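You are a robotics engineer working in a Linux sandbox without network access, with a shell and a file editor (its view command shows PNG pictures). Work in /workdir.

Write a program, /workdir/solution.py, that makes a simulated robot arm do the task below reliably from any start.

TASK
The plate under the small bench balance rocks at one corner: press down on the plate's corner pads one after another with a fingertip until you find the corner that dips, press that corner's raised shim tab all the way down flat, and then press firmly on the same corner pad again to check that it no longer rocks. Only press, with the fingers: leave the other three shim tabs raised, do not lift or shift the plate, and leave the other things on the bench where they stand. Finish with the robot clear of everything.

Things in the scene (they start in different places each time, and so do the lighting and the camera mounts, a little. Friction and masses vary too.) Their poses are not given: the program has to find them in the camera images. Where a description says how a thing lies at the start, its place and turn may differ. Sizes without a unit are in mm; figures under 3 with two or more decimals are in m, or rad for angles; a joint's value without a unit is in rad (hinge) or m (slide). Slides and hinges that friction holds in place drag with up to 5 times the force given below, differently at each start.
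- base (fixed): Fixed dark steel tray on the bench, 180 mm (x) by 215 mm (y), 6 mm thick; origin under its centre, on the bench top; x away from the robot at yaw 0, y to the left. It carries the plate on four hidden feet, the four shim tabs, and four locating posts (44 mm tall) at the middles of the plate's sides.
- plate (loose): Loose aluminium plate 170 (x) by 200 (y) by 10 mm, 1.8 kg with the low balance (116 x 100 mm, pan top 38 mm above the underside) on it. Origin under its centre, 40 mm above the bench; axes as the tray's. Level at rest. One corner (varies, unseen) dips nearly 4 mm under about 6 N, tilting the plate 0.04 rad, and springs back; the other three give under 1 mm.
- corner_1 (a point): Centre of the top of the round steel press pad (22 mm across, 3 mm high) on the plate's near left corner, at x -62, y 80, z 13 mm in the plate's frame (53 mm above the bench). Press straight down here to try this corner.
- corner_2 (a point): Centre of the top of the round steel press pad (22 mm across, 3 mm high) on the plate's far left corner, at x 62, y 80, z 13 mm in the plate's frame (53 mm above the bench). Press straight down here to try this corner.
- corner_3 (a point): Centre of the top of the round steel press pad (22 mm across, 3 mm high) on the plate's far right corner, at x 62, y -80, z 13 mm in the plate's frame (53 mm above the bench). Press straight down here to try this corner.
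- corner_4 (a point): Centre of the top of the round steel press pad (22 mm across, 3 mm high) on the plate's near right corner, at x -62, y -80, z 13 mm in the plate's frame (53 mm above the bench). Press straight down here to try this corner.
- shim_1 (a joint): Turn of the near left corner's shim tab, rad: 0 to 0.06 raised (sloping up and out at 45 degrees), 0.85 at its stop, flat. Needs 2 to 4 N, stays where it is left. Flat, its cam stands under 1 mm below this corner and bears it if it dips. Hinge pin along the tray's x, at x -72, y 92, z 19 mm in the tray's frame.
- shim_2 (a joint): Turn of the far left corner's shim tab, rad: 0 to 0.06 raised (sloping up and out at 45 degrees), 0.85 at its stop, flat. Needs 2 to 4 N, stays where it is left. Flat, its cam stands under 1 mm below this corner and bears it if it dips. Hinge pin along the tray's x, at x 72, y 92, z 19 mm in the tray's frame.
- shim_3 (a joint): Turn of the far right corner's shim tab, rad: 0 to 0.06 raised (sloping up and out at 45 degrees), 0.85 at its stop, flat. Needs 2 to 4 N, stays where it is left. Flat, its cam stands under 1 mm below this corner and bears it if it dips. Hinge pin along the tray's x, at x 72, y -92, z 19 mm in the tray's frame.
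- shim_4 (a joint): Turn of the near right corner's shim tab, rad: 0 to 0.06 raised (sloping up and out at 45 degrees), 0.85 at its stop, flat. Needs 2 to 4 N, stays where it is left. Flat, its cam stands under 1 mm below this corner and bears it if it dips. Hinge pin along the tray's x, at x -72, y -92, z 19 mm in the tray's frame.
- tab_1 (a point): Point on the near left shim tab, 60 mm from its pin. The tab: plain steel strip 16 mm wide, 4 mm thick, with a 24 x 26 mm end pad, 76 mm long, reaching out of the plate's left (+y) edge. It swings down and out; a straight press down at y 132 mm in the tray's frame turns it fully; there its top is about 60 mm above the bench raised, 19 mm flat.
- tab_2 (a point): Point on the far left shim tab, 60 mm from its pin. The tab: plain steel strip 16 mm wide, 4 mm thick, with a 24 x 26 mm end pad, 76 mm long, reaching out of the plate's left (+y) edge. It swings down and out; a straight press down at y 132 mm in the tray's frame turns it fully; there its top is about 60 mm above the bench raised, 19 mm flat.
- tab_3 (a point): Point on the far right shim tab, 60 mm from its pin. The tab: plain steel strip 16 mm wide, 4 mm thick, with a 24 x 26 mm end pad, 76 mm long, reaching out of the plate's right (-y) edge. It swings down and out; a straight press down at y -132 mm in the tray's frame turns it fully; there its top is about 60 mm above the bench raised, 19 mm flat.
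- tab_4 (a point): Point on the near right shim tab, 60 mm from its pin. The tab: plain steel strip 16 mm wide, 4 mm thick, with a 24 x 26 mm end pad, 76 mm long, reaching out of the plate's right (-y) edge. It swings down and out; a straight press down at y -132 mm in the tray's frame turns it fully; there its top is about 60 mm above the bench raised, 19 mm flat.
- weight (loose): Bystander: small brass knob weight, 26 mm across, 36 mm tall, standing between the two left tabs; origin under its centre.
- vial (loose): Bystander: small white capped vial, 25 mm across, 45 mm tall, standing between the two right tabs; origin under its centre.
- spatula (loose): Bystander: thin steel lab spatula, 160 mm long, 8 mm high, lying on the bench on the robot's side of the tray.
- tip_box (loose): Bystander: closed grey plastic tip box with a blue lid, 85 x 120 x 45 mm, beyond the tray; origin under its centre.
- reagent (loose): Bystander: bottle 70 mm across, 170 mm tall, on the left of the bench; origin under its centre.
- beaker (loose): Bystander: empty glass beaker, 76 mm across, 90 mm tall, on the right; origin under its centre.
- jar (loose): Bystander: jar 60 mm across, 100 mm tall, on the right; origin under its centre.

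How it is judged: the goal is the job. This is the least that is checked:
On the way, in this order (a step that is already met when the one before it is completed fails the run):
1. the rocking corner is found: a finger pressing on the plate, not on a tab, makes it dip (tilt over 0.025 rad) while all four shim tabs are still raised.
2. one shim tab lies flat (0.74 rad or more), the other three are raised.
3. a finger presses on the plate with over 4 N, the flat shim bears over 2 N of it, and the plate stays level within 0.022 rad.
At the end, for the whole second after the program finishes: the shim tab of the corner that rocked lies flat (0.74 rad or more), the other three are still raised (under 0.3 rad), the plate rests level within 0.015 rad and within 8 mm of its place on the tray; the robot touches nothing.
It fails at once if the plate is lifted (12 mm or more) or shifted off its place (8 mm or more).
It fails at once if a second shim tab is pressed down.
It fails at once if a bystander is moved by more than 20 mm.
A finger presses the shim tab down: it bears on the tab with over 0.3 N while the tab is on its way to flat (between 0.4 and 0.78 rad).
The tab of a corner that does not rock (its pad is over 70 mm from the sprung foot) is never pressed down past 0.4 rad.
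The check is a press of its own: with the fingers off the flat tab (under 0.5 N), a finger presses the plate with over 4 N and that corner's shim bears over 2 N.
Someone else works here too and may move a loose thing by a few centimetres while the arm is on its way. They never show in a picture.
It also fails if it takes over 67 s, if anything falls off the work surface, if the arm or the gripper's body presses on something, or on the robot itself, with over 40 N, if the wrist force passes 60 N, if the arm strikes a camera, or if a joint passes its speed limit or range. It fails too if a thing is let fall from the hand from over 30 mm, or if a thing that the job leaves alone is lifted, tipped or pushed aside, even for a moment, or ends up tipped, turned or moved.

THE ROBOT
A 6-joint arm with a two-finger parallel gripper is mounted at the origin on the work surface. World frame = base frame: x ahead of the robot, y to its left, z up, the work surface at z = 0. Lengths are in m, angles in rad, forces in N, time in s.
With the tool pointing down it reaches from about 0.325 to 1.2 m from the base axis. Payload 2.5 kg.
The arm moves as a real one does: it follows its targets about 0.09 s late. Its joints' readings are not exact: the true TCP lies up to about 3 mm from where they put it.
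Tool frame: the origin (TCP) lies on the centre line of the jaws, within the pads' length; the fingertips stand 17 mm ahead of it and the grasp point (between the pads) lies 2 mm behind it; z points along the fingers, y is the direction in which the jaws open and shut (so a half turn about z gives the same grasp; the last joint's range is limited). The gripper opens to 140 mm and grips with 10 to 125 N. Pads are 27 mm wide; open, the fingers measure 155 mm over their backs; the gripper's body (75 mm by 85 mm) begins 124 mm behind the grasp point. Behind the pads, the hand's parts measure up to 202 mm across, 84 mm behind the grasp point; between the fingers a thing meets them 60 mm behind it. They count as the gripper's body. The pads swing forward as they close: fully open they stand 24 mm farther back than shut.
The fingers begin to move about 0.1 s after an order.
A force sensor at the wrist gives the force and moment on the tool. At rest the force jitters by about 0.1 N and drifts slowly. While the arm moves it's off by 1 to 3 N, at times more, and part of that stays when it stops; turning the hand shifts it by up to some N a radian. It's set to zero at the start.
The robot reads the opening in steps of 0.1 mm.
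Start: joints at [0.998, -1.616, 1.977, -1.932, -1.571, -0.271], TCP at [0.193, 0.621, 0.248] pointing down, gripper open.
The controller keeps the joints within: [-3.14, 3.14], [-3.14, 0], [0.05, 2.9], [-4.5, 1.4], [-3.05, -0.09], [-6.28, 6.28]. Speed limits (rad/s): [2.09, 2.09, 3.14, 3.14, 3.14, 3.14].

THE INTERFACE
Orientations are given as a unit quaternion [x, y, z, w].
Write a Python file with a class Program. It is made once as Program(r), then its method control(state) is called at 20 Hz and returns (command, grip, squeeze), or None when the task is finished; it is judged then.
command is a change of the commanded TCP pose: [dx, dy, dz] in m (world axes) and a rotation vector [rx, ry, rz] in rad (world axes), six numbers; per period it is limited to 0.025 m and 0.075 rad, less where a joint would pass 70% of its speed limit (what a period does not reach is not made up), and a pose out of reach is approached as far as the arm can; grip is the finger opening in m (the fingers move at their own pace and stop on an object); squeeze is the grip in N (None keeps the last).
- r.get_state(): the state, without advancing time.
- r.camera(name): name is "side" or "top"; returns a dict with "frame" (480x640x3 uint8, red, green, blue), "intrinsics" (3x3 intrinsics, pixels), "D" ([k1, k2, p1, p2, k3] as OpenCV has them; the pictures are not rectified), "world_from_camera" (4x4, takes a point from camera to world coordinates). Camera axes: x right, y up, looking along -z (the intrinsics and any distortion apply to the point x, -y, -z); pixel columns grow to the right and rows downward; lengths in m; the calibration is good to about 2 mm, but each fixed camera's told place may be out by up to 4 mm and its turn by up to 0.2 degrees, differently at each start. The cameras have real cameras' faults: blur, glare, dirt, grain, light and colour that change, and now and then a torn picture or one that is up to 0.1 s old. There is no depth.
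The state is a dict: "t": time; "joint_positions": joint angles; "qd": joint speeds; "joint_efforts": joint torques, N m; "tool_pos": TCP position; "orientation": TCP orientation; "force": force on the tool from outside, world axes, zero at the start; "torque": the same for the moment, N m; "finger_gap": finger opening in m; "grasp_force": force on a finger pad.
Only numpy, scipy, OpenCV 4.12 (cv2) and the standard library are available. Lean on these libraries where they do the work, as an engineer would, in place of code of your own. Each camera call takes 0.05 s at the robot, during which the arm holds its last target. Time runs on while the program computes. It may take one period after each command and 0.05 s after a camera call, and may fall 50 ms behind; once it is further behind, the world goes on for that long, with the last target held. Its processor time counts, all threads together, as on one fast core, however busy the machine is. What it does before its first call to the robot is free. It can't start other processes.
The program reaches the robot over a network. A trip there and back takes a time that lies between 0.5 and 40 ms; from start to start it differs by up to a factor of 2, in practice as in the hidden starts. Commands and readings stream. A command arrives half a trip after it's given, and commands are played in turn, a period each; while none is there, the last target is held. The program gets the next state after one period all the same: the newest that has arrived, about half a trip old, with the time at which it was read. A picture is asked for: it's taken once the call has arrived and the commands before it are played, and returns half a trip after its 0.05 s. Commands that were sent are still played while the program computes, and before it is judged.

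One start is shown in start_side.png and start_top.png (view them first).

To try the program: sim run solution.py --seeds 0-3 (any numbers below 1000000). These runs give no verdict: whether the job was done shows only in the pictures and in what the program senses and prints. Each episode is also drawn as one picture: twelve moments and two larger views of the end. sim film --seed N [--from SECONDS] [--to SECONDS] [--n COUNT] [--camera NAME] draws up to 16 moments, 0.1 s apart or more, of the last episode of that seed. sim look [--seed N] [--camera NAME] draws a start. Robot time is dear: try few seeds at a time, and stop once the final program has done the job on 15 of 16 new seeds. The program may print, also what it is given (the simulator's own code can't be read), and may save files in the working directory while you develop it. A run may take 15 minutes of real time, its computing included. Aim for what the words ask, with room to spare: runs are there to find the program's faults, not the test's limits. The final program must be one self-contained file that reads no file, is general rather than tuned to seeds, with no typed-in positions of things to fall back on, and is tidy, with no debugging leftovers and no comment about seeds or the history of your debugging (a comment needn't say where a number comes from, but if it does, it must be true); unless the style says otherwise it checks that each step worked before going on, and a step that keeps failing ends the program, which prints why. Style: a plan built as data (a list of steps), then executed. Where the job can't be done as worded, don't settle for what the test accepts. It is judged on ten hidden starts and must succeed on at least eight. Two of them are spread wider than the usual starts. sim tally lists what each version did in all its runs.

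View /workdir/start_side.png

View /workdir/start_top.png

```bash
cd /workdir; ls -la; sim --help; sim run --help; sim look --help; sim film --help; nproc; python3 -V
```

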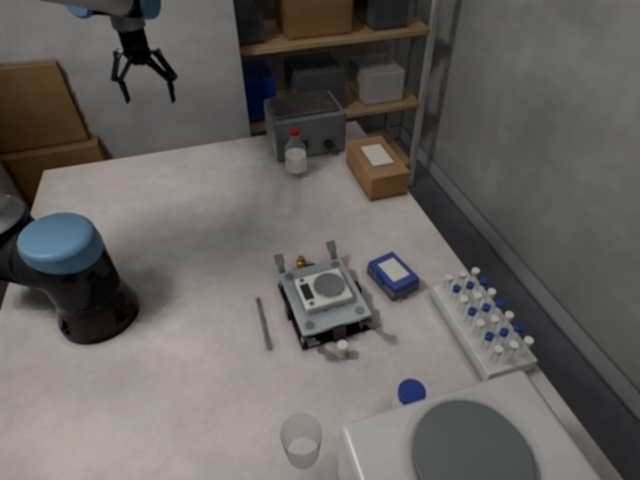

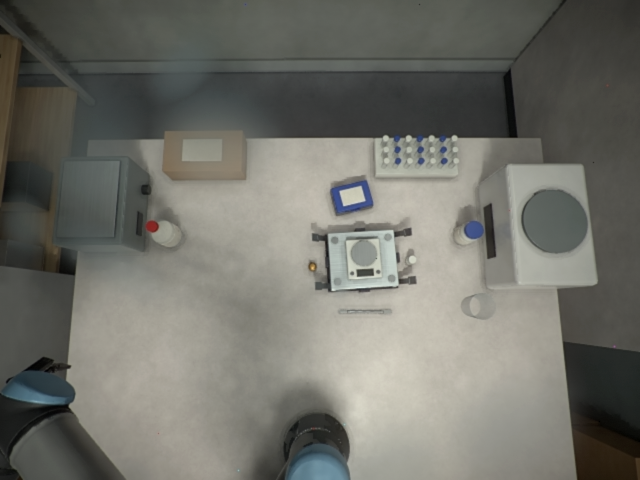

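```text
total 604
drwxr-xr-x  3 agent agent   4096 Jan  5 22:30 .
drwxr-xr-x 23 root  root    4096 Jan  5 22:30 ..
drwxr-xr-x  2 agent agent   4096 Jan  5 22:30 pics
-rw-r--r--  1 agent agent 319122 Jan  1  1970 start_side.png
-rw-r--r--  1 agent agent 285828 Jan  1  1970 start_top.png
usage: sim [-h] {run,look,film,tally} ...

positional arguments:
  {run,look,film,tally}

options:
  -h, --help            show this help message and exit
usage: sim run [-h] [--seeds SEEDS] [--film] program

positional arguments:
  program

options:
  -h, --help     show this help message and exit
  --seeds SEEDS
  --film
usage: sim look [-h] [--seed SEED] [--camera CAMERA]

options:
  -h, --help       show this help message and exit
  --seed SEED
  --camera CAMERA
usage: sim film [-h] [--seed SEED] [--from START] [--to STOP] [--n N]
                [--camera CAMERA]

options:
  -h, --help       show this help message and exit
  --seed SEED
  --from START
  --to STOP
  --n N
  --camera CAMERA
4
Python 3.13.15
```

```bash
cd /workdir; mkdir -p data; cat > cap.py <<'E'
import numpy as np, pickle, time, os
class Program:
    def __init__(s, r):
        s.r=r
        d={'state':r.get_state()}
        for c in ('top','side'):
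            d[c]=[r.camera(c) for _ in range(5)]
        n=len(os.listdir('data'))
        pickle.dump(d,open('data/cap_%d.pkl'%time.time_ns(),'wb'))
        print(d['state'])
        for c in ('top','side'):
            print({k:v for k,v in d[c][0].items() if k!='frame'})
    def control(s, st): return None
E
sim run cap.py --seeds 0-1; ls data pics; sim look --seed 2
```

```text
seed 0: ran (1.95 s)
  peaks (forces smoothed over 0.04 s; joint_speed as a share of its limit): {'wrist_N': 0.06, 'joint_speed': 0.0}
  printed:
    {'t': 0.0, 'joint_positions': array([ 0.99799186, -1.61630433,  1.97741567, -1.93189707, -1.57079982,
           -0.27102137]), 'qd': array([ 0.00124803, -0.00071077, -0.00257212, -0.00089559, -0.00201731,
           -0.00011152]), 'joint_efforts': array([ 9.80813069e-03, -4.02577978e+01, -4.46601630e+01, -4.26406395e+00,
           -1.88879870e-03,  4.74046571e-03]), 'tool_pos': array([0.19321378, 0.620624  , 0.24820572]), 'orientation': array([ 8.05364264e-01,  5.92780230e-01, -4.33548658e-06,  3.52036527e-06]), 'force': array([0., 0., 0.]), 'torque': array([-4.47078343e-05, -6.29053512e-04,  3.80521011e-04]), 'grasp_force': 0.0, 'finger_gap': 0.14003000000000002}
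    {'intrinsics': array([[393.66,   0.  , 311.07],
           [  0.  , 392.64, 241.75],
           [  0.  ,   0.  ,   1.  ]]), 'D': array([-0.05142,  0.05377, -0.00019,  0.00067, -0.01749]), 'world_from_camera': array([[-0.00587934,  0.98429204, -0.17645002,  0.37892786],
           [-0.9999809 , -0.00545102,  0.00291205, -0.01139684],
           [ 0.00190447,  0.17646377,  0.98430529,  1.19016355],
           [ 0.        ,  0.        ,  0.        ,  1.        ]])}
    {'intrinsics': array([[439.77333333,   0.        , 319.5       ],
           [  0.        , 439.77333333, 239.5       ],
           [  0.        ,   0.        ,   1.        ]]), 'D': array([-0.05,  0.06,  0.  ,  0.  ,  0.  ]), 'world_from_camera': array([[ 0.96288281,  0.18111412, -0.20013587,  0.3556737 ],
           [-0.26982243,  0.66576713, -0.69566514, -0.8053929 ],
           [ 0.00724911,  0.72384515,  0.68992438,  0.85185233],
           [ 0.        ,  0.        ,  0.        ,  1.        ]])}
seed 1: ran (1.97 s)
  peaks (forces smoothed over 0.04 s; joint_speed as a share of its limit): {'wrist_N': 0.06, 'joint_speed': 0.0}
  printed:
    {'t': 0.0, 'joint_positions': array([ 0.99800179, -1.61629522,  1.97740182, -1.93190696, -1.57079702,
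           -0.27099509]), 'qd': array([-4.13454838e-04,  4.60458077e-04, -2.21775111e-03,  4.37378056e-06,
            2.60607441e-03,  1.98489052e-03]), 'joint_efforts': array([ 1.23554094e-02, -4.02732011e+01, -4.46543492e+01, -4.26231950e+00,
            1.10915668e-02,  1.09806019e-02]), 'tool_pos': array([0.19321307, 0.62063616, 0.24821027]), 'orientation': array([ 8.05369108e-01,  5.92773649e-01,  2.00703585e-06, -3.93622480e-07]), 'force': array([0., 0., 0.]), 'torque': array([0.00729109, 0.00486044, 0.00274736]), 'grasp_force': 0.0, 'finger_gap': 0.14003000000000002}
    {'intrinsics': array([[393.66,   0.  , 311.07],
           [  0.  , 392.64, 241.75],
           [  0.  ,   0.  ,   1.  ]]), 'D': array([-0.05142,  0.05377, -0.00019,  0.00067, -0.01749]), 'world_from_camera': array([[-1.99186324e-02,  9.82616610e-01, -1.84574772e-01,
             3.63895394e-01],
           [-9.99796606e-01, -2.01599348e-02,  5.69385919e-04,
            -1.57926439e-03],
           [-3.16152732e-03,  1.84548572e-01,  9.82818309e-01,
             1.21281093e+00],
           [ 0.00000000e+00,  0.00000000e+00,  0.00000000e+00,
             1.00000000e+00]])}
    {'intrinsics': array([[439.77333333,   0.        , 319.5       ],
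           [  0.        , 439.77333333, 239.5       ],
           [  0.        ,   0.        ,   1.        ]]), 'D': array([-0.05,  0.06,  0.  ,  0.  ,  0.  ]), 'world_from_camera': array([[ 0.95610949,  0.21754458, -0.19628804,  0.3551846 ],
           [-0.29235274,  0.66343898, -0.68875147, -0.7908561 ],
           [-0.01960902,  0.71590717,  0.69792006,  0.86603033],
           [ 0.        ,  0.        ,  0.        ,  1.        ]])}
2 run
data:
cap_1799188263723387501.pkl
cap_1799188263849609189.pkl

pics:
picture: /workdir/pics/look_1.png
```

```bash
cd /workdir; sim run cap.py --seeds 2-15 | grep -E "^seed"; cat > view.py <<'E'
import pickle,glob,cv2,numpy as np
fs=sorted(glob.glob('data/cap_*'))
ims=[]
for f in fs:
    d=pickle.load(open(f,'rb'))
    ims.append(d['top'][0]['frame'][140:380,170:490])
cv2.imwrite('pics/all.png',cv2.resize(np.vstack([np.hstack(ims[i:i+4]) for i in range(0,16,4)]),None,fx=1.4,fy=1.4,interpolation=cv2.INTER_CUBIC)[...,::-1])
ims=[]
for f in fs:
    d=pickle.load(open(f,'rb'))
    ims.append(d['side'][0]['frame'][140:380,150:470])
cv2.imwrite('pics/all2.png',cv2.resize(np.vstack([np.hstack(ims[i:i+4]) for i in range(0,16,4)]),None,fx=1.4,fy=1.4,interpolation=cv2.INTER_CUBIC)[...,::-1])
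d=pickle.load(open(fs[0],'rb'))
a=np.mean([c['frame'] for c in d['top']],0).astype('uint8')[200:320,300:430]
b=np.mean([c['frame'] for c in d['side']],0).astype('uint8')[235:365,260:390]
cv2.imwrite('pics/z.png',np.hstack([cv2.resize(x,(850,850),interpolation=cv2.INTER_CUBIC) for x in (a,b)])[...,::-1])
E
python3 view.py
```

View /workdir/pics/all.png

View /workdir/pics/all2.png

View /workdir/pics/z.png

```text
seed 2: ran (1.97 s)
seed 3: ran (1.95 s)
seed 4: ran (1.96 s)
seed 5: ran (1.96 s)
seed 6: ran (1.96 s)
seed 7: ran (1.94 s)
seed 8: ran (1.95 s)
seed 9: ran (1.95 s)
seed 10: ran (2.01 s)
seed 11: ran (1.94 s)
seed 12: ran (1.93 s)
seed 13: ran (1.91 s)
seed 14: ran (2.0 s)
seed 15: ran (1.93 s)
```

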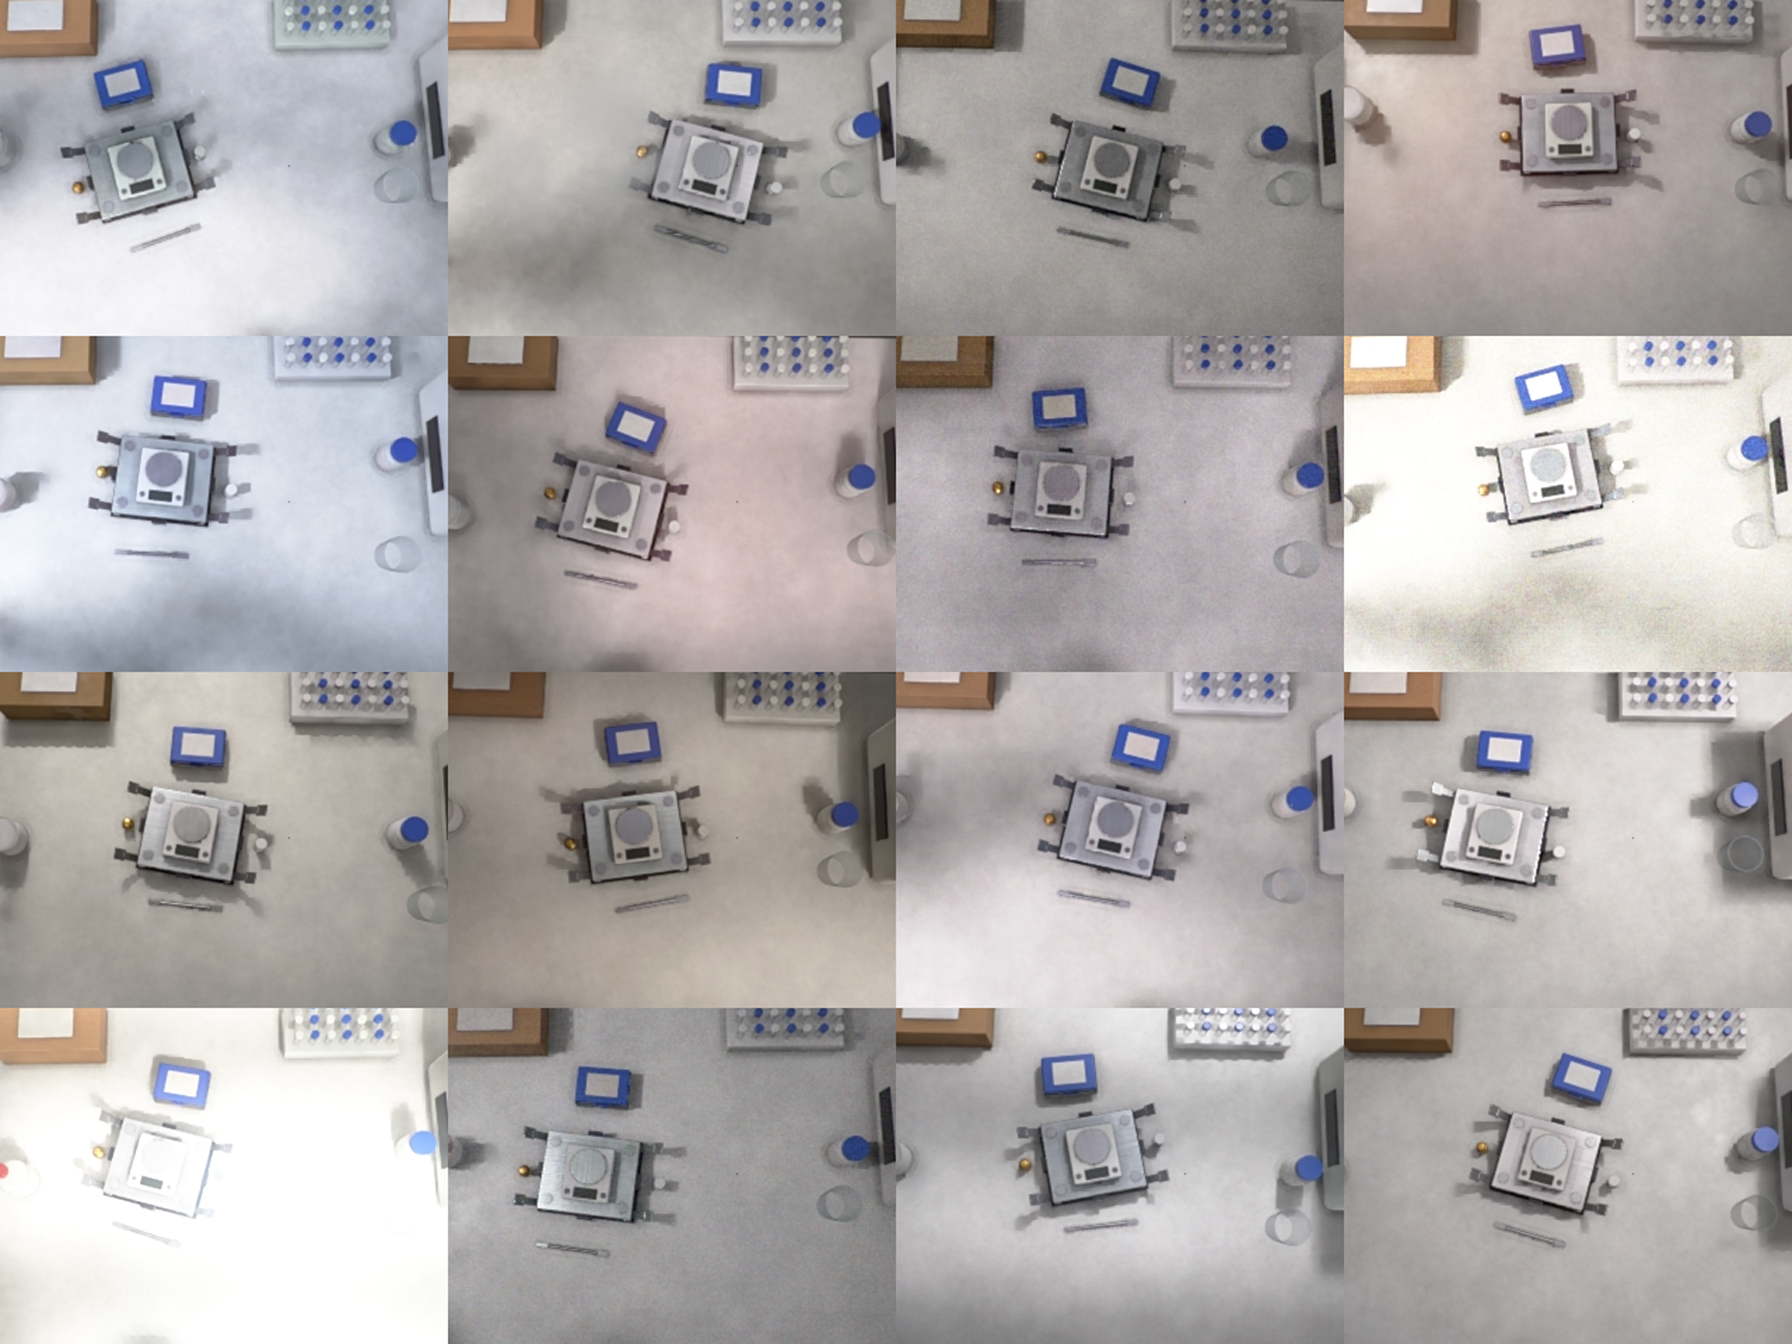

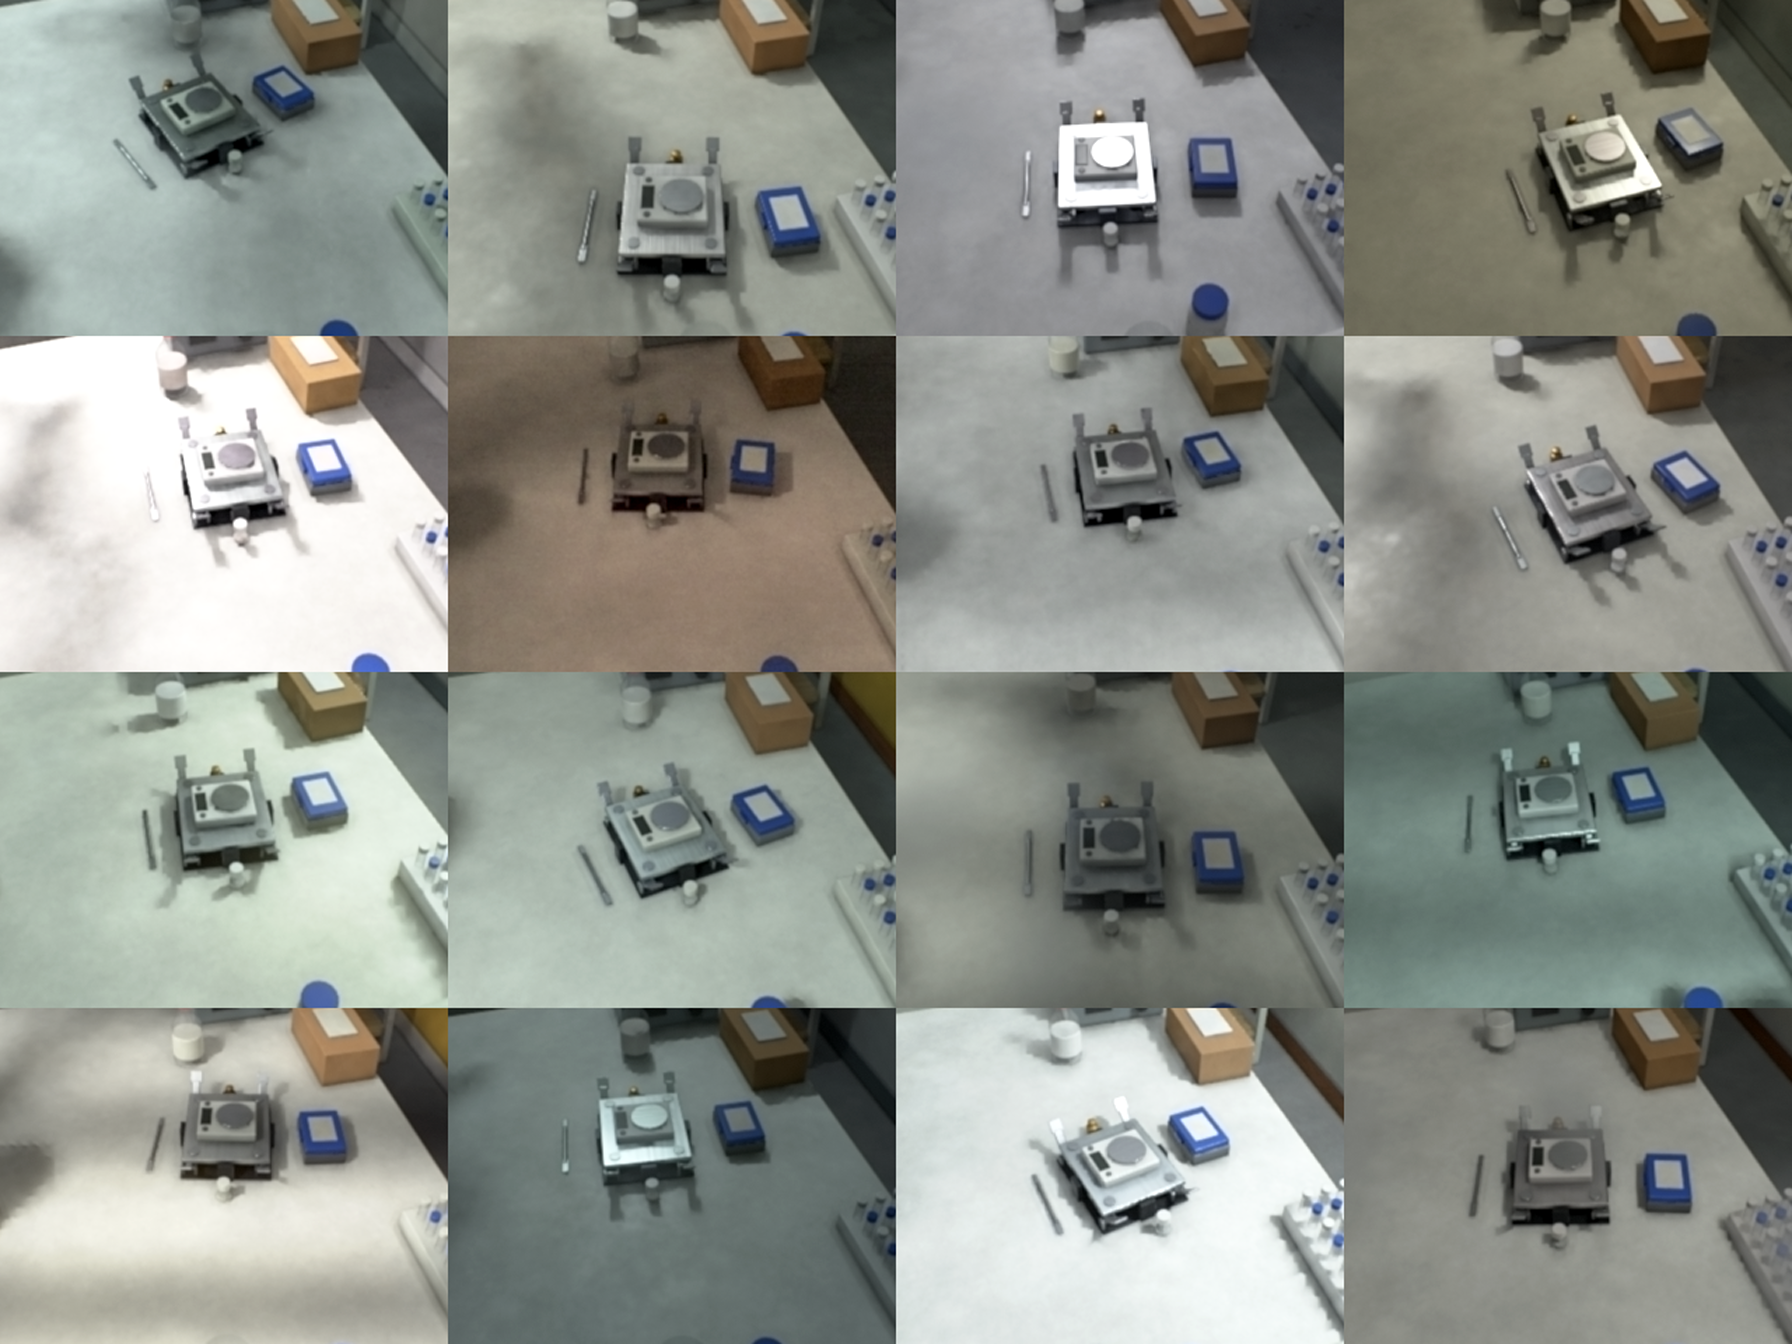

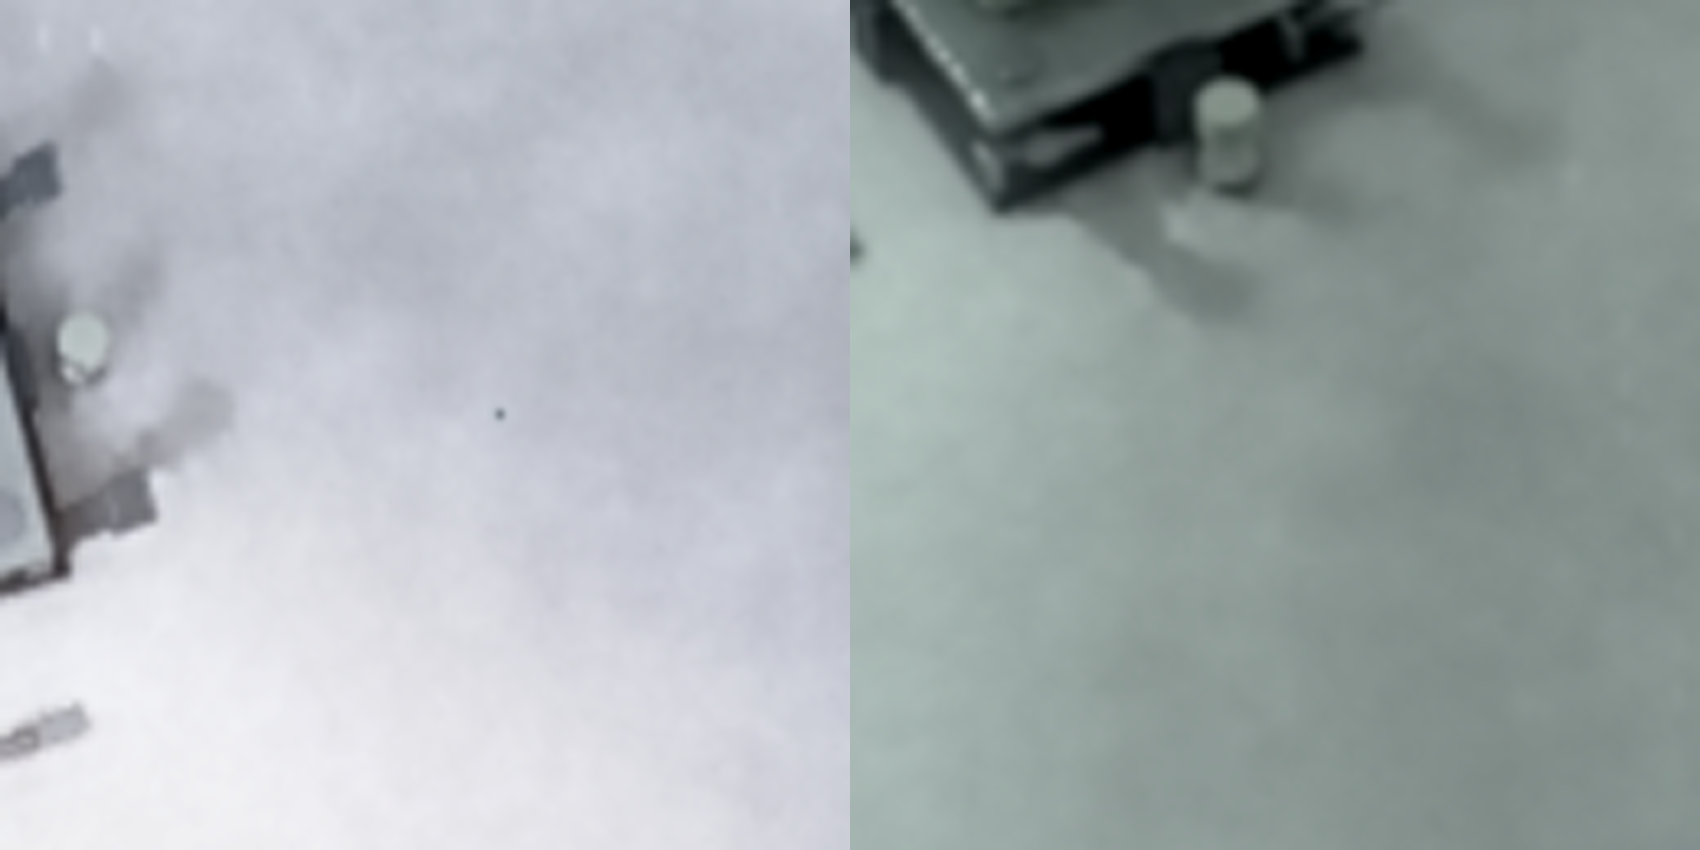

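```bash
cd /workdir; cat > vis0.py <<'E'
import pickle,glob,cv2,numpy as np,time
from scipy.optimize import minimize
from scipy.ndimage import map_coordinates
def project(cam,P):
    T=np.linalg.inv(cam['world_from_camera']); p=(P@T[:3,:3].T+T[:3,3])*[1,-1,-1]
    return cv2.projectPoints(p.reshape(-1,1,3),np.zeros(3),np.zeros(3),cam['intrinsics'],cam['D'])[0].reshape(P.shape[:-1]+(2,))
def W(pose,P):
    c,s=np.cos(pose[2]),np.sin(pose[2]); return P@np.array([[c,s,0],[-s,c,0],[0,0,1]])+[pose[0],pose[1],0]
def rect(cam,img,pose,z,half,res):
    a=np.arange(-half,half+1e-9,res); X,Y=np.meshgrid(-a,-a,indexing='ij')
    uv=project(cam,W(pose,np.stack([X,Y,X*0+z],-1))).astype('f4')
    return cv2.remap(img,uv[...,0],uv[...,1],cv2.INTER_CUBIC)
def field(g):
    g=cv2.GaussianBlur(g,(0,0),.8)
    z=cv2.Sobel(g,cv2.CV_32F,1,0)+1j*cv2.Sobel(g,cv2.CV_32F,0,1); m=abs(z)
    z=z*z/(m*m+(np.percentile(m,85)+1e-3)**2)
    return np.dstack([z.real,z.imag]).astype('f4')
if __name__=='__main__':
  poses=[];out=[]
  for f in sorted(glob.glob('data/cap_*')):
    d=pickle.load(open(f,'rb')); cam=d['top'][0]
    img=np.median([c['frame'] for c in d['top']],0).astype('f4')
    F=field(rect(cam,img.mean(2),(.55,0,0),.05,.4,.002))
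    best=(-1,)
    for yaw in np.arange(-.5,.5,.01):
        t=np.zeros((161,161),'u1')
        P=W((0,0,yaw),np.array([[.085,.1,0],[-.085,.1,0],[-.085,-.1,0],[.085,-.1,0]]))
        cv2.fillPoly(t,[np.round((80-P[:,1::-1]/.002)*16).astype('i4')],255,cv2.LINE_AA,4)
        P=W((0,0,yaw),np.array([[.062,.08,0],[-.062,.08,0],[-.062,-.08,0],[.062,-.08,0]]))
        for p in P: cv2.circle(t,tuple(np.round((80-p[1::-1]/.002)*16).astype(int)),88,0,-1,cv2.LINE_AA,4)
        g=cv2.GaussianBlur(t.astype('f4'),(0,0),.6);z=cv2.Sobel(g,cv2.CV_32F,1,0)+1j*cv2.Sobel(g,cv2.CV_32F,0,1);z=z*z/(abs(z)+1)
        R=cv2.matchTemplate(F,np.dstack([z.real,z.imag]).astype('f4'),cv2.TM_CCORR)
        _,v,_,l=cv2.minMaxLoc(R)
        if v>best[0]: best=(v,.95-(l[1]+80)*.002,.4-(l[0]+80)*.002,yaw)
    print(np.round(best,3)); poses.append(best[1:])
    s=np.median([c['frame'] for c in d['side']],0).astype('f4')
    out.append([rect(cam,img,best[1:],.05,.17,.0004),rect(d['side'][0],s,best[1:],.05,.17,.0004),rect(cam,img,best[1:],.072,.17,.0004),rect(d['side'][0],s,best[1:],.072,.17,.0004)])
  np.save('poses0.npy',poses)
  m=np.mean(out,0)
  cv2.imwrite('pics/z.png',np.vstack([np.hstack(m[:2]),np.hstack(m[2:])])[...,::-1]*1.25)
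E
python3 vis0.py
```

View /workdir/pics/z.png

```text
[5.71245062e+05 5.30000000e-01 1.28000000e-01 2.60000000e-01]
[ 8.19802e+05  5.28000e-01 -1.44000e-01 -2.70000e-01]
[ 7.09833188e+05  5.32000000e-01 -4.60000000e-02 -2.20000000e-01]
[ 6.96524938e+05  5.90000000e-01 -4.40000000e-02  4.00000000e-02]
[ 7.11296812e+05  5.78000000e-01  6.20000000e-02 -1.20000000e-01]
[ 8.09585125e+05  5.22000000e-01  7.40000000e-02 -2.40000000e-01]
[ 6.51843625e+05  5.60000000e-01  5.20000000e-02 -6.00000000e-02]
[ 6.77674938e+05  6.02000000e-01 -2.20000000e-02  1.60000000e-01]
[ 7.5246625e+05  5.4000000e-01  2.2000000e-02 -1.7000000e-01]
[8.02556875e+05 5.38000000e-01 2.00000000e-03 1.60000000e-01]
[ 7.81093875e+05  5.34000000e-01 -6.00000000e-02 -1.90000000e-01]
[ 7.67309312e+05  5.38000000e-01  8.80000000e-02 -1.70000000e-01]
[ 6.7749525e+05  5.4800000e-01  9.4000000e-02 -2.7000000e-01]
[ 7.07550562e+05  5.28000000e-01  1.18000000e-01 -1.40000000e-01]
[ 5.98487562e+05  5.52000000e-01 -8.00000000e-03  1.90000000e-01]
[ 6.65115938e+05  5.48000000e-01  0.00000000e+00 -2.60000000e-01]
[ WARN:0@29.143] global loadsave.cpp:1063 imwrite_ Unsupported depth image for selected encoder is fallbacked to CV_8U.
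```

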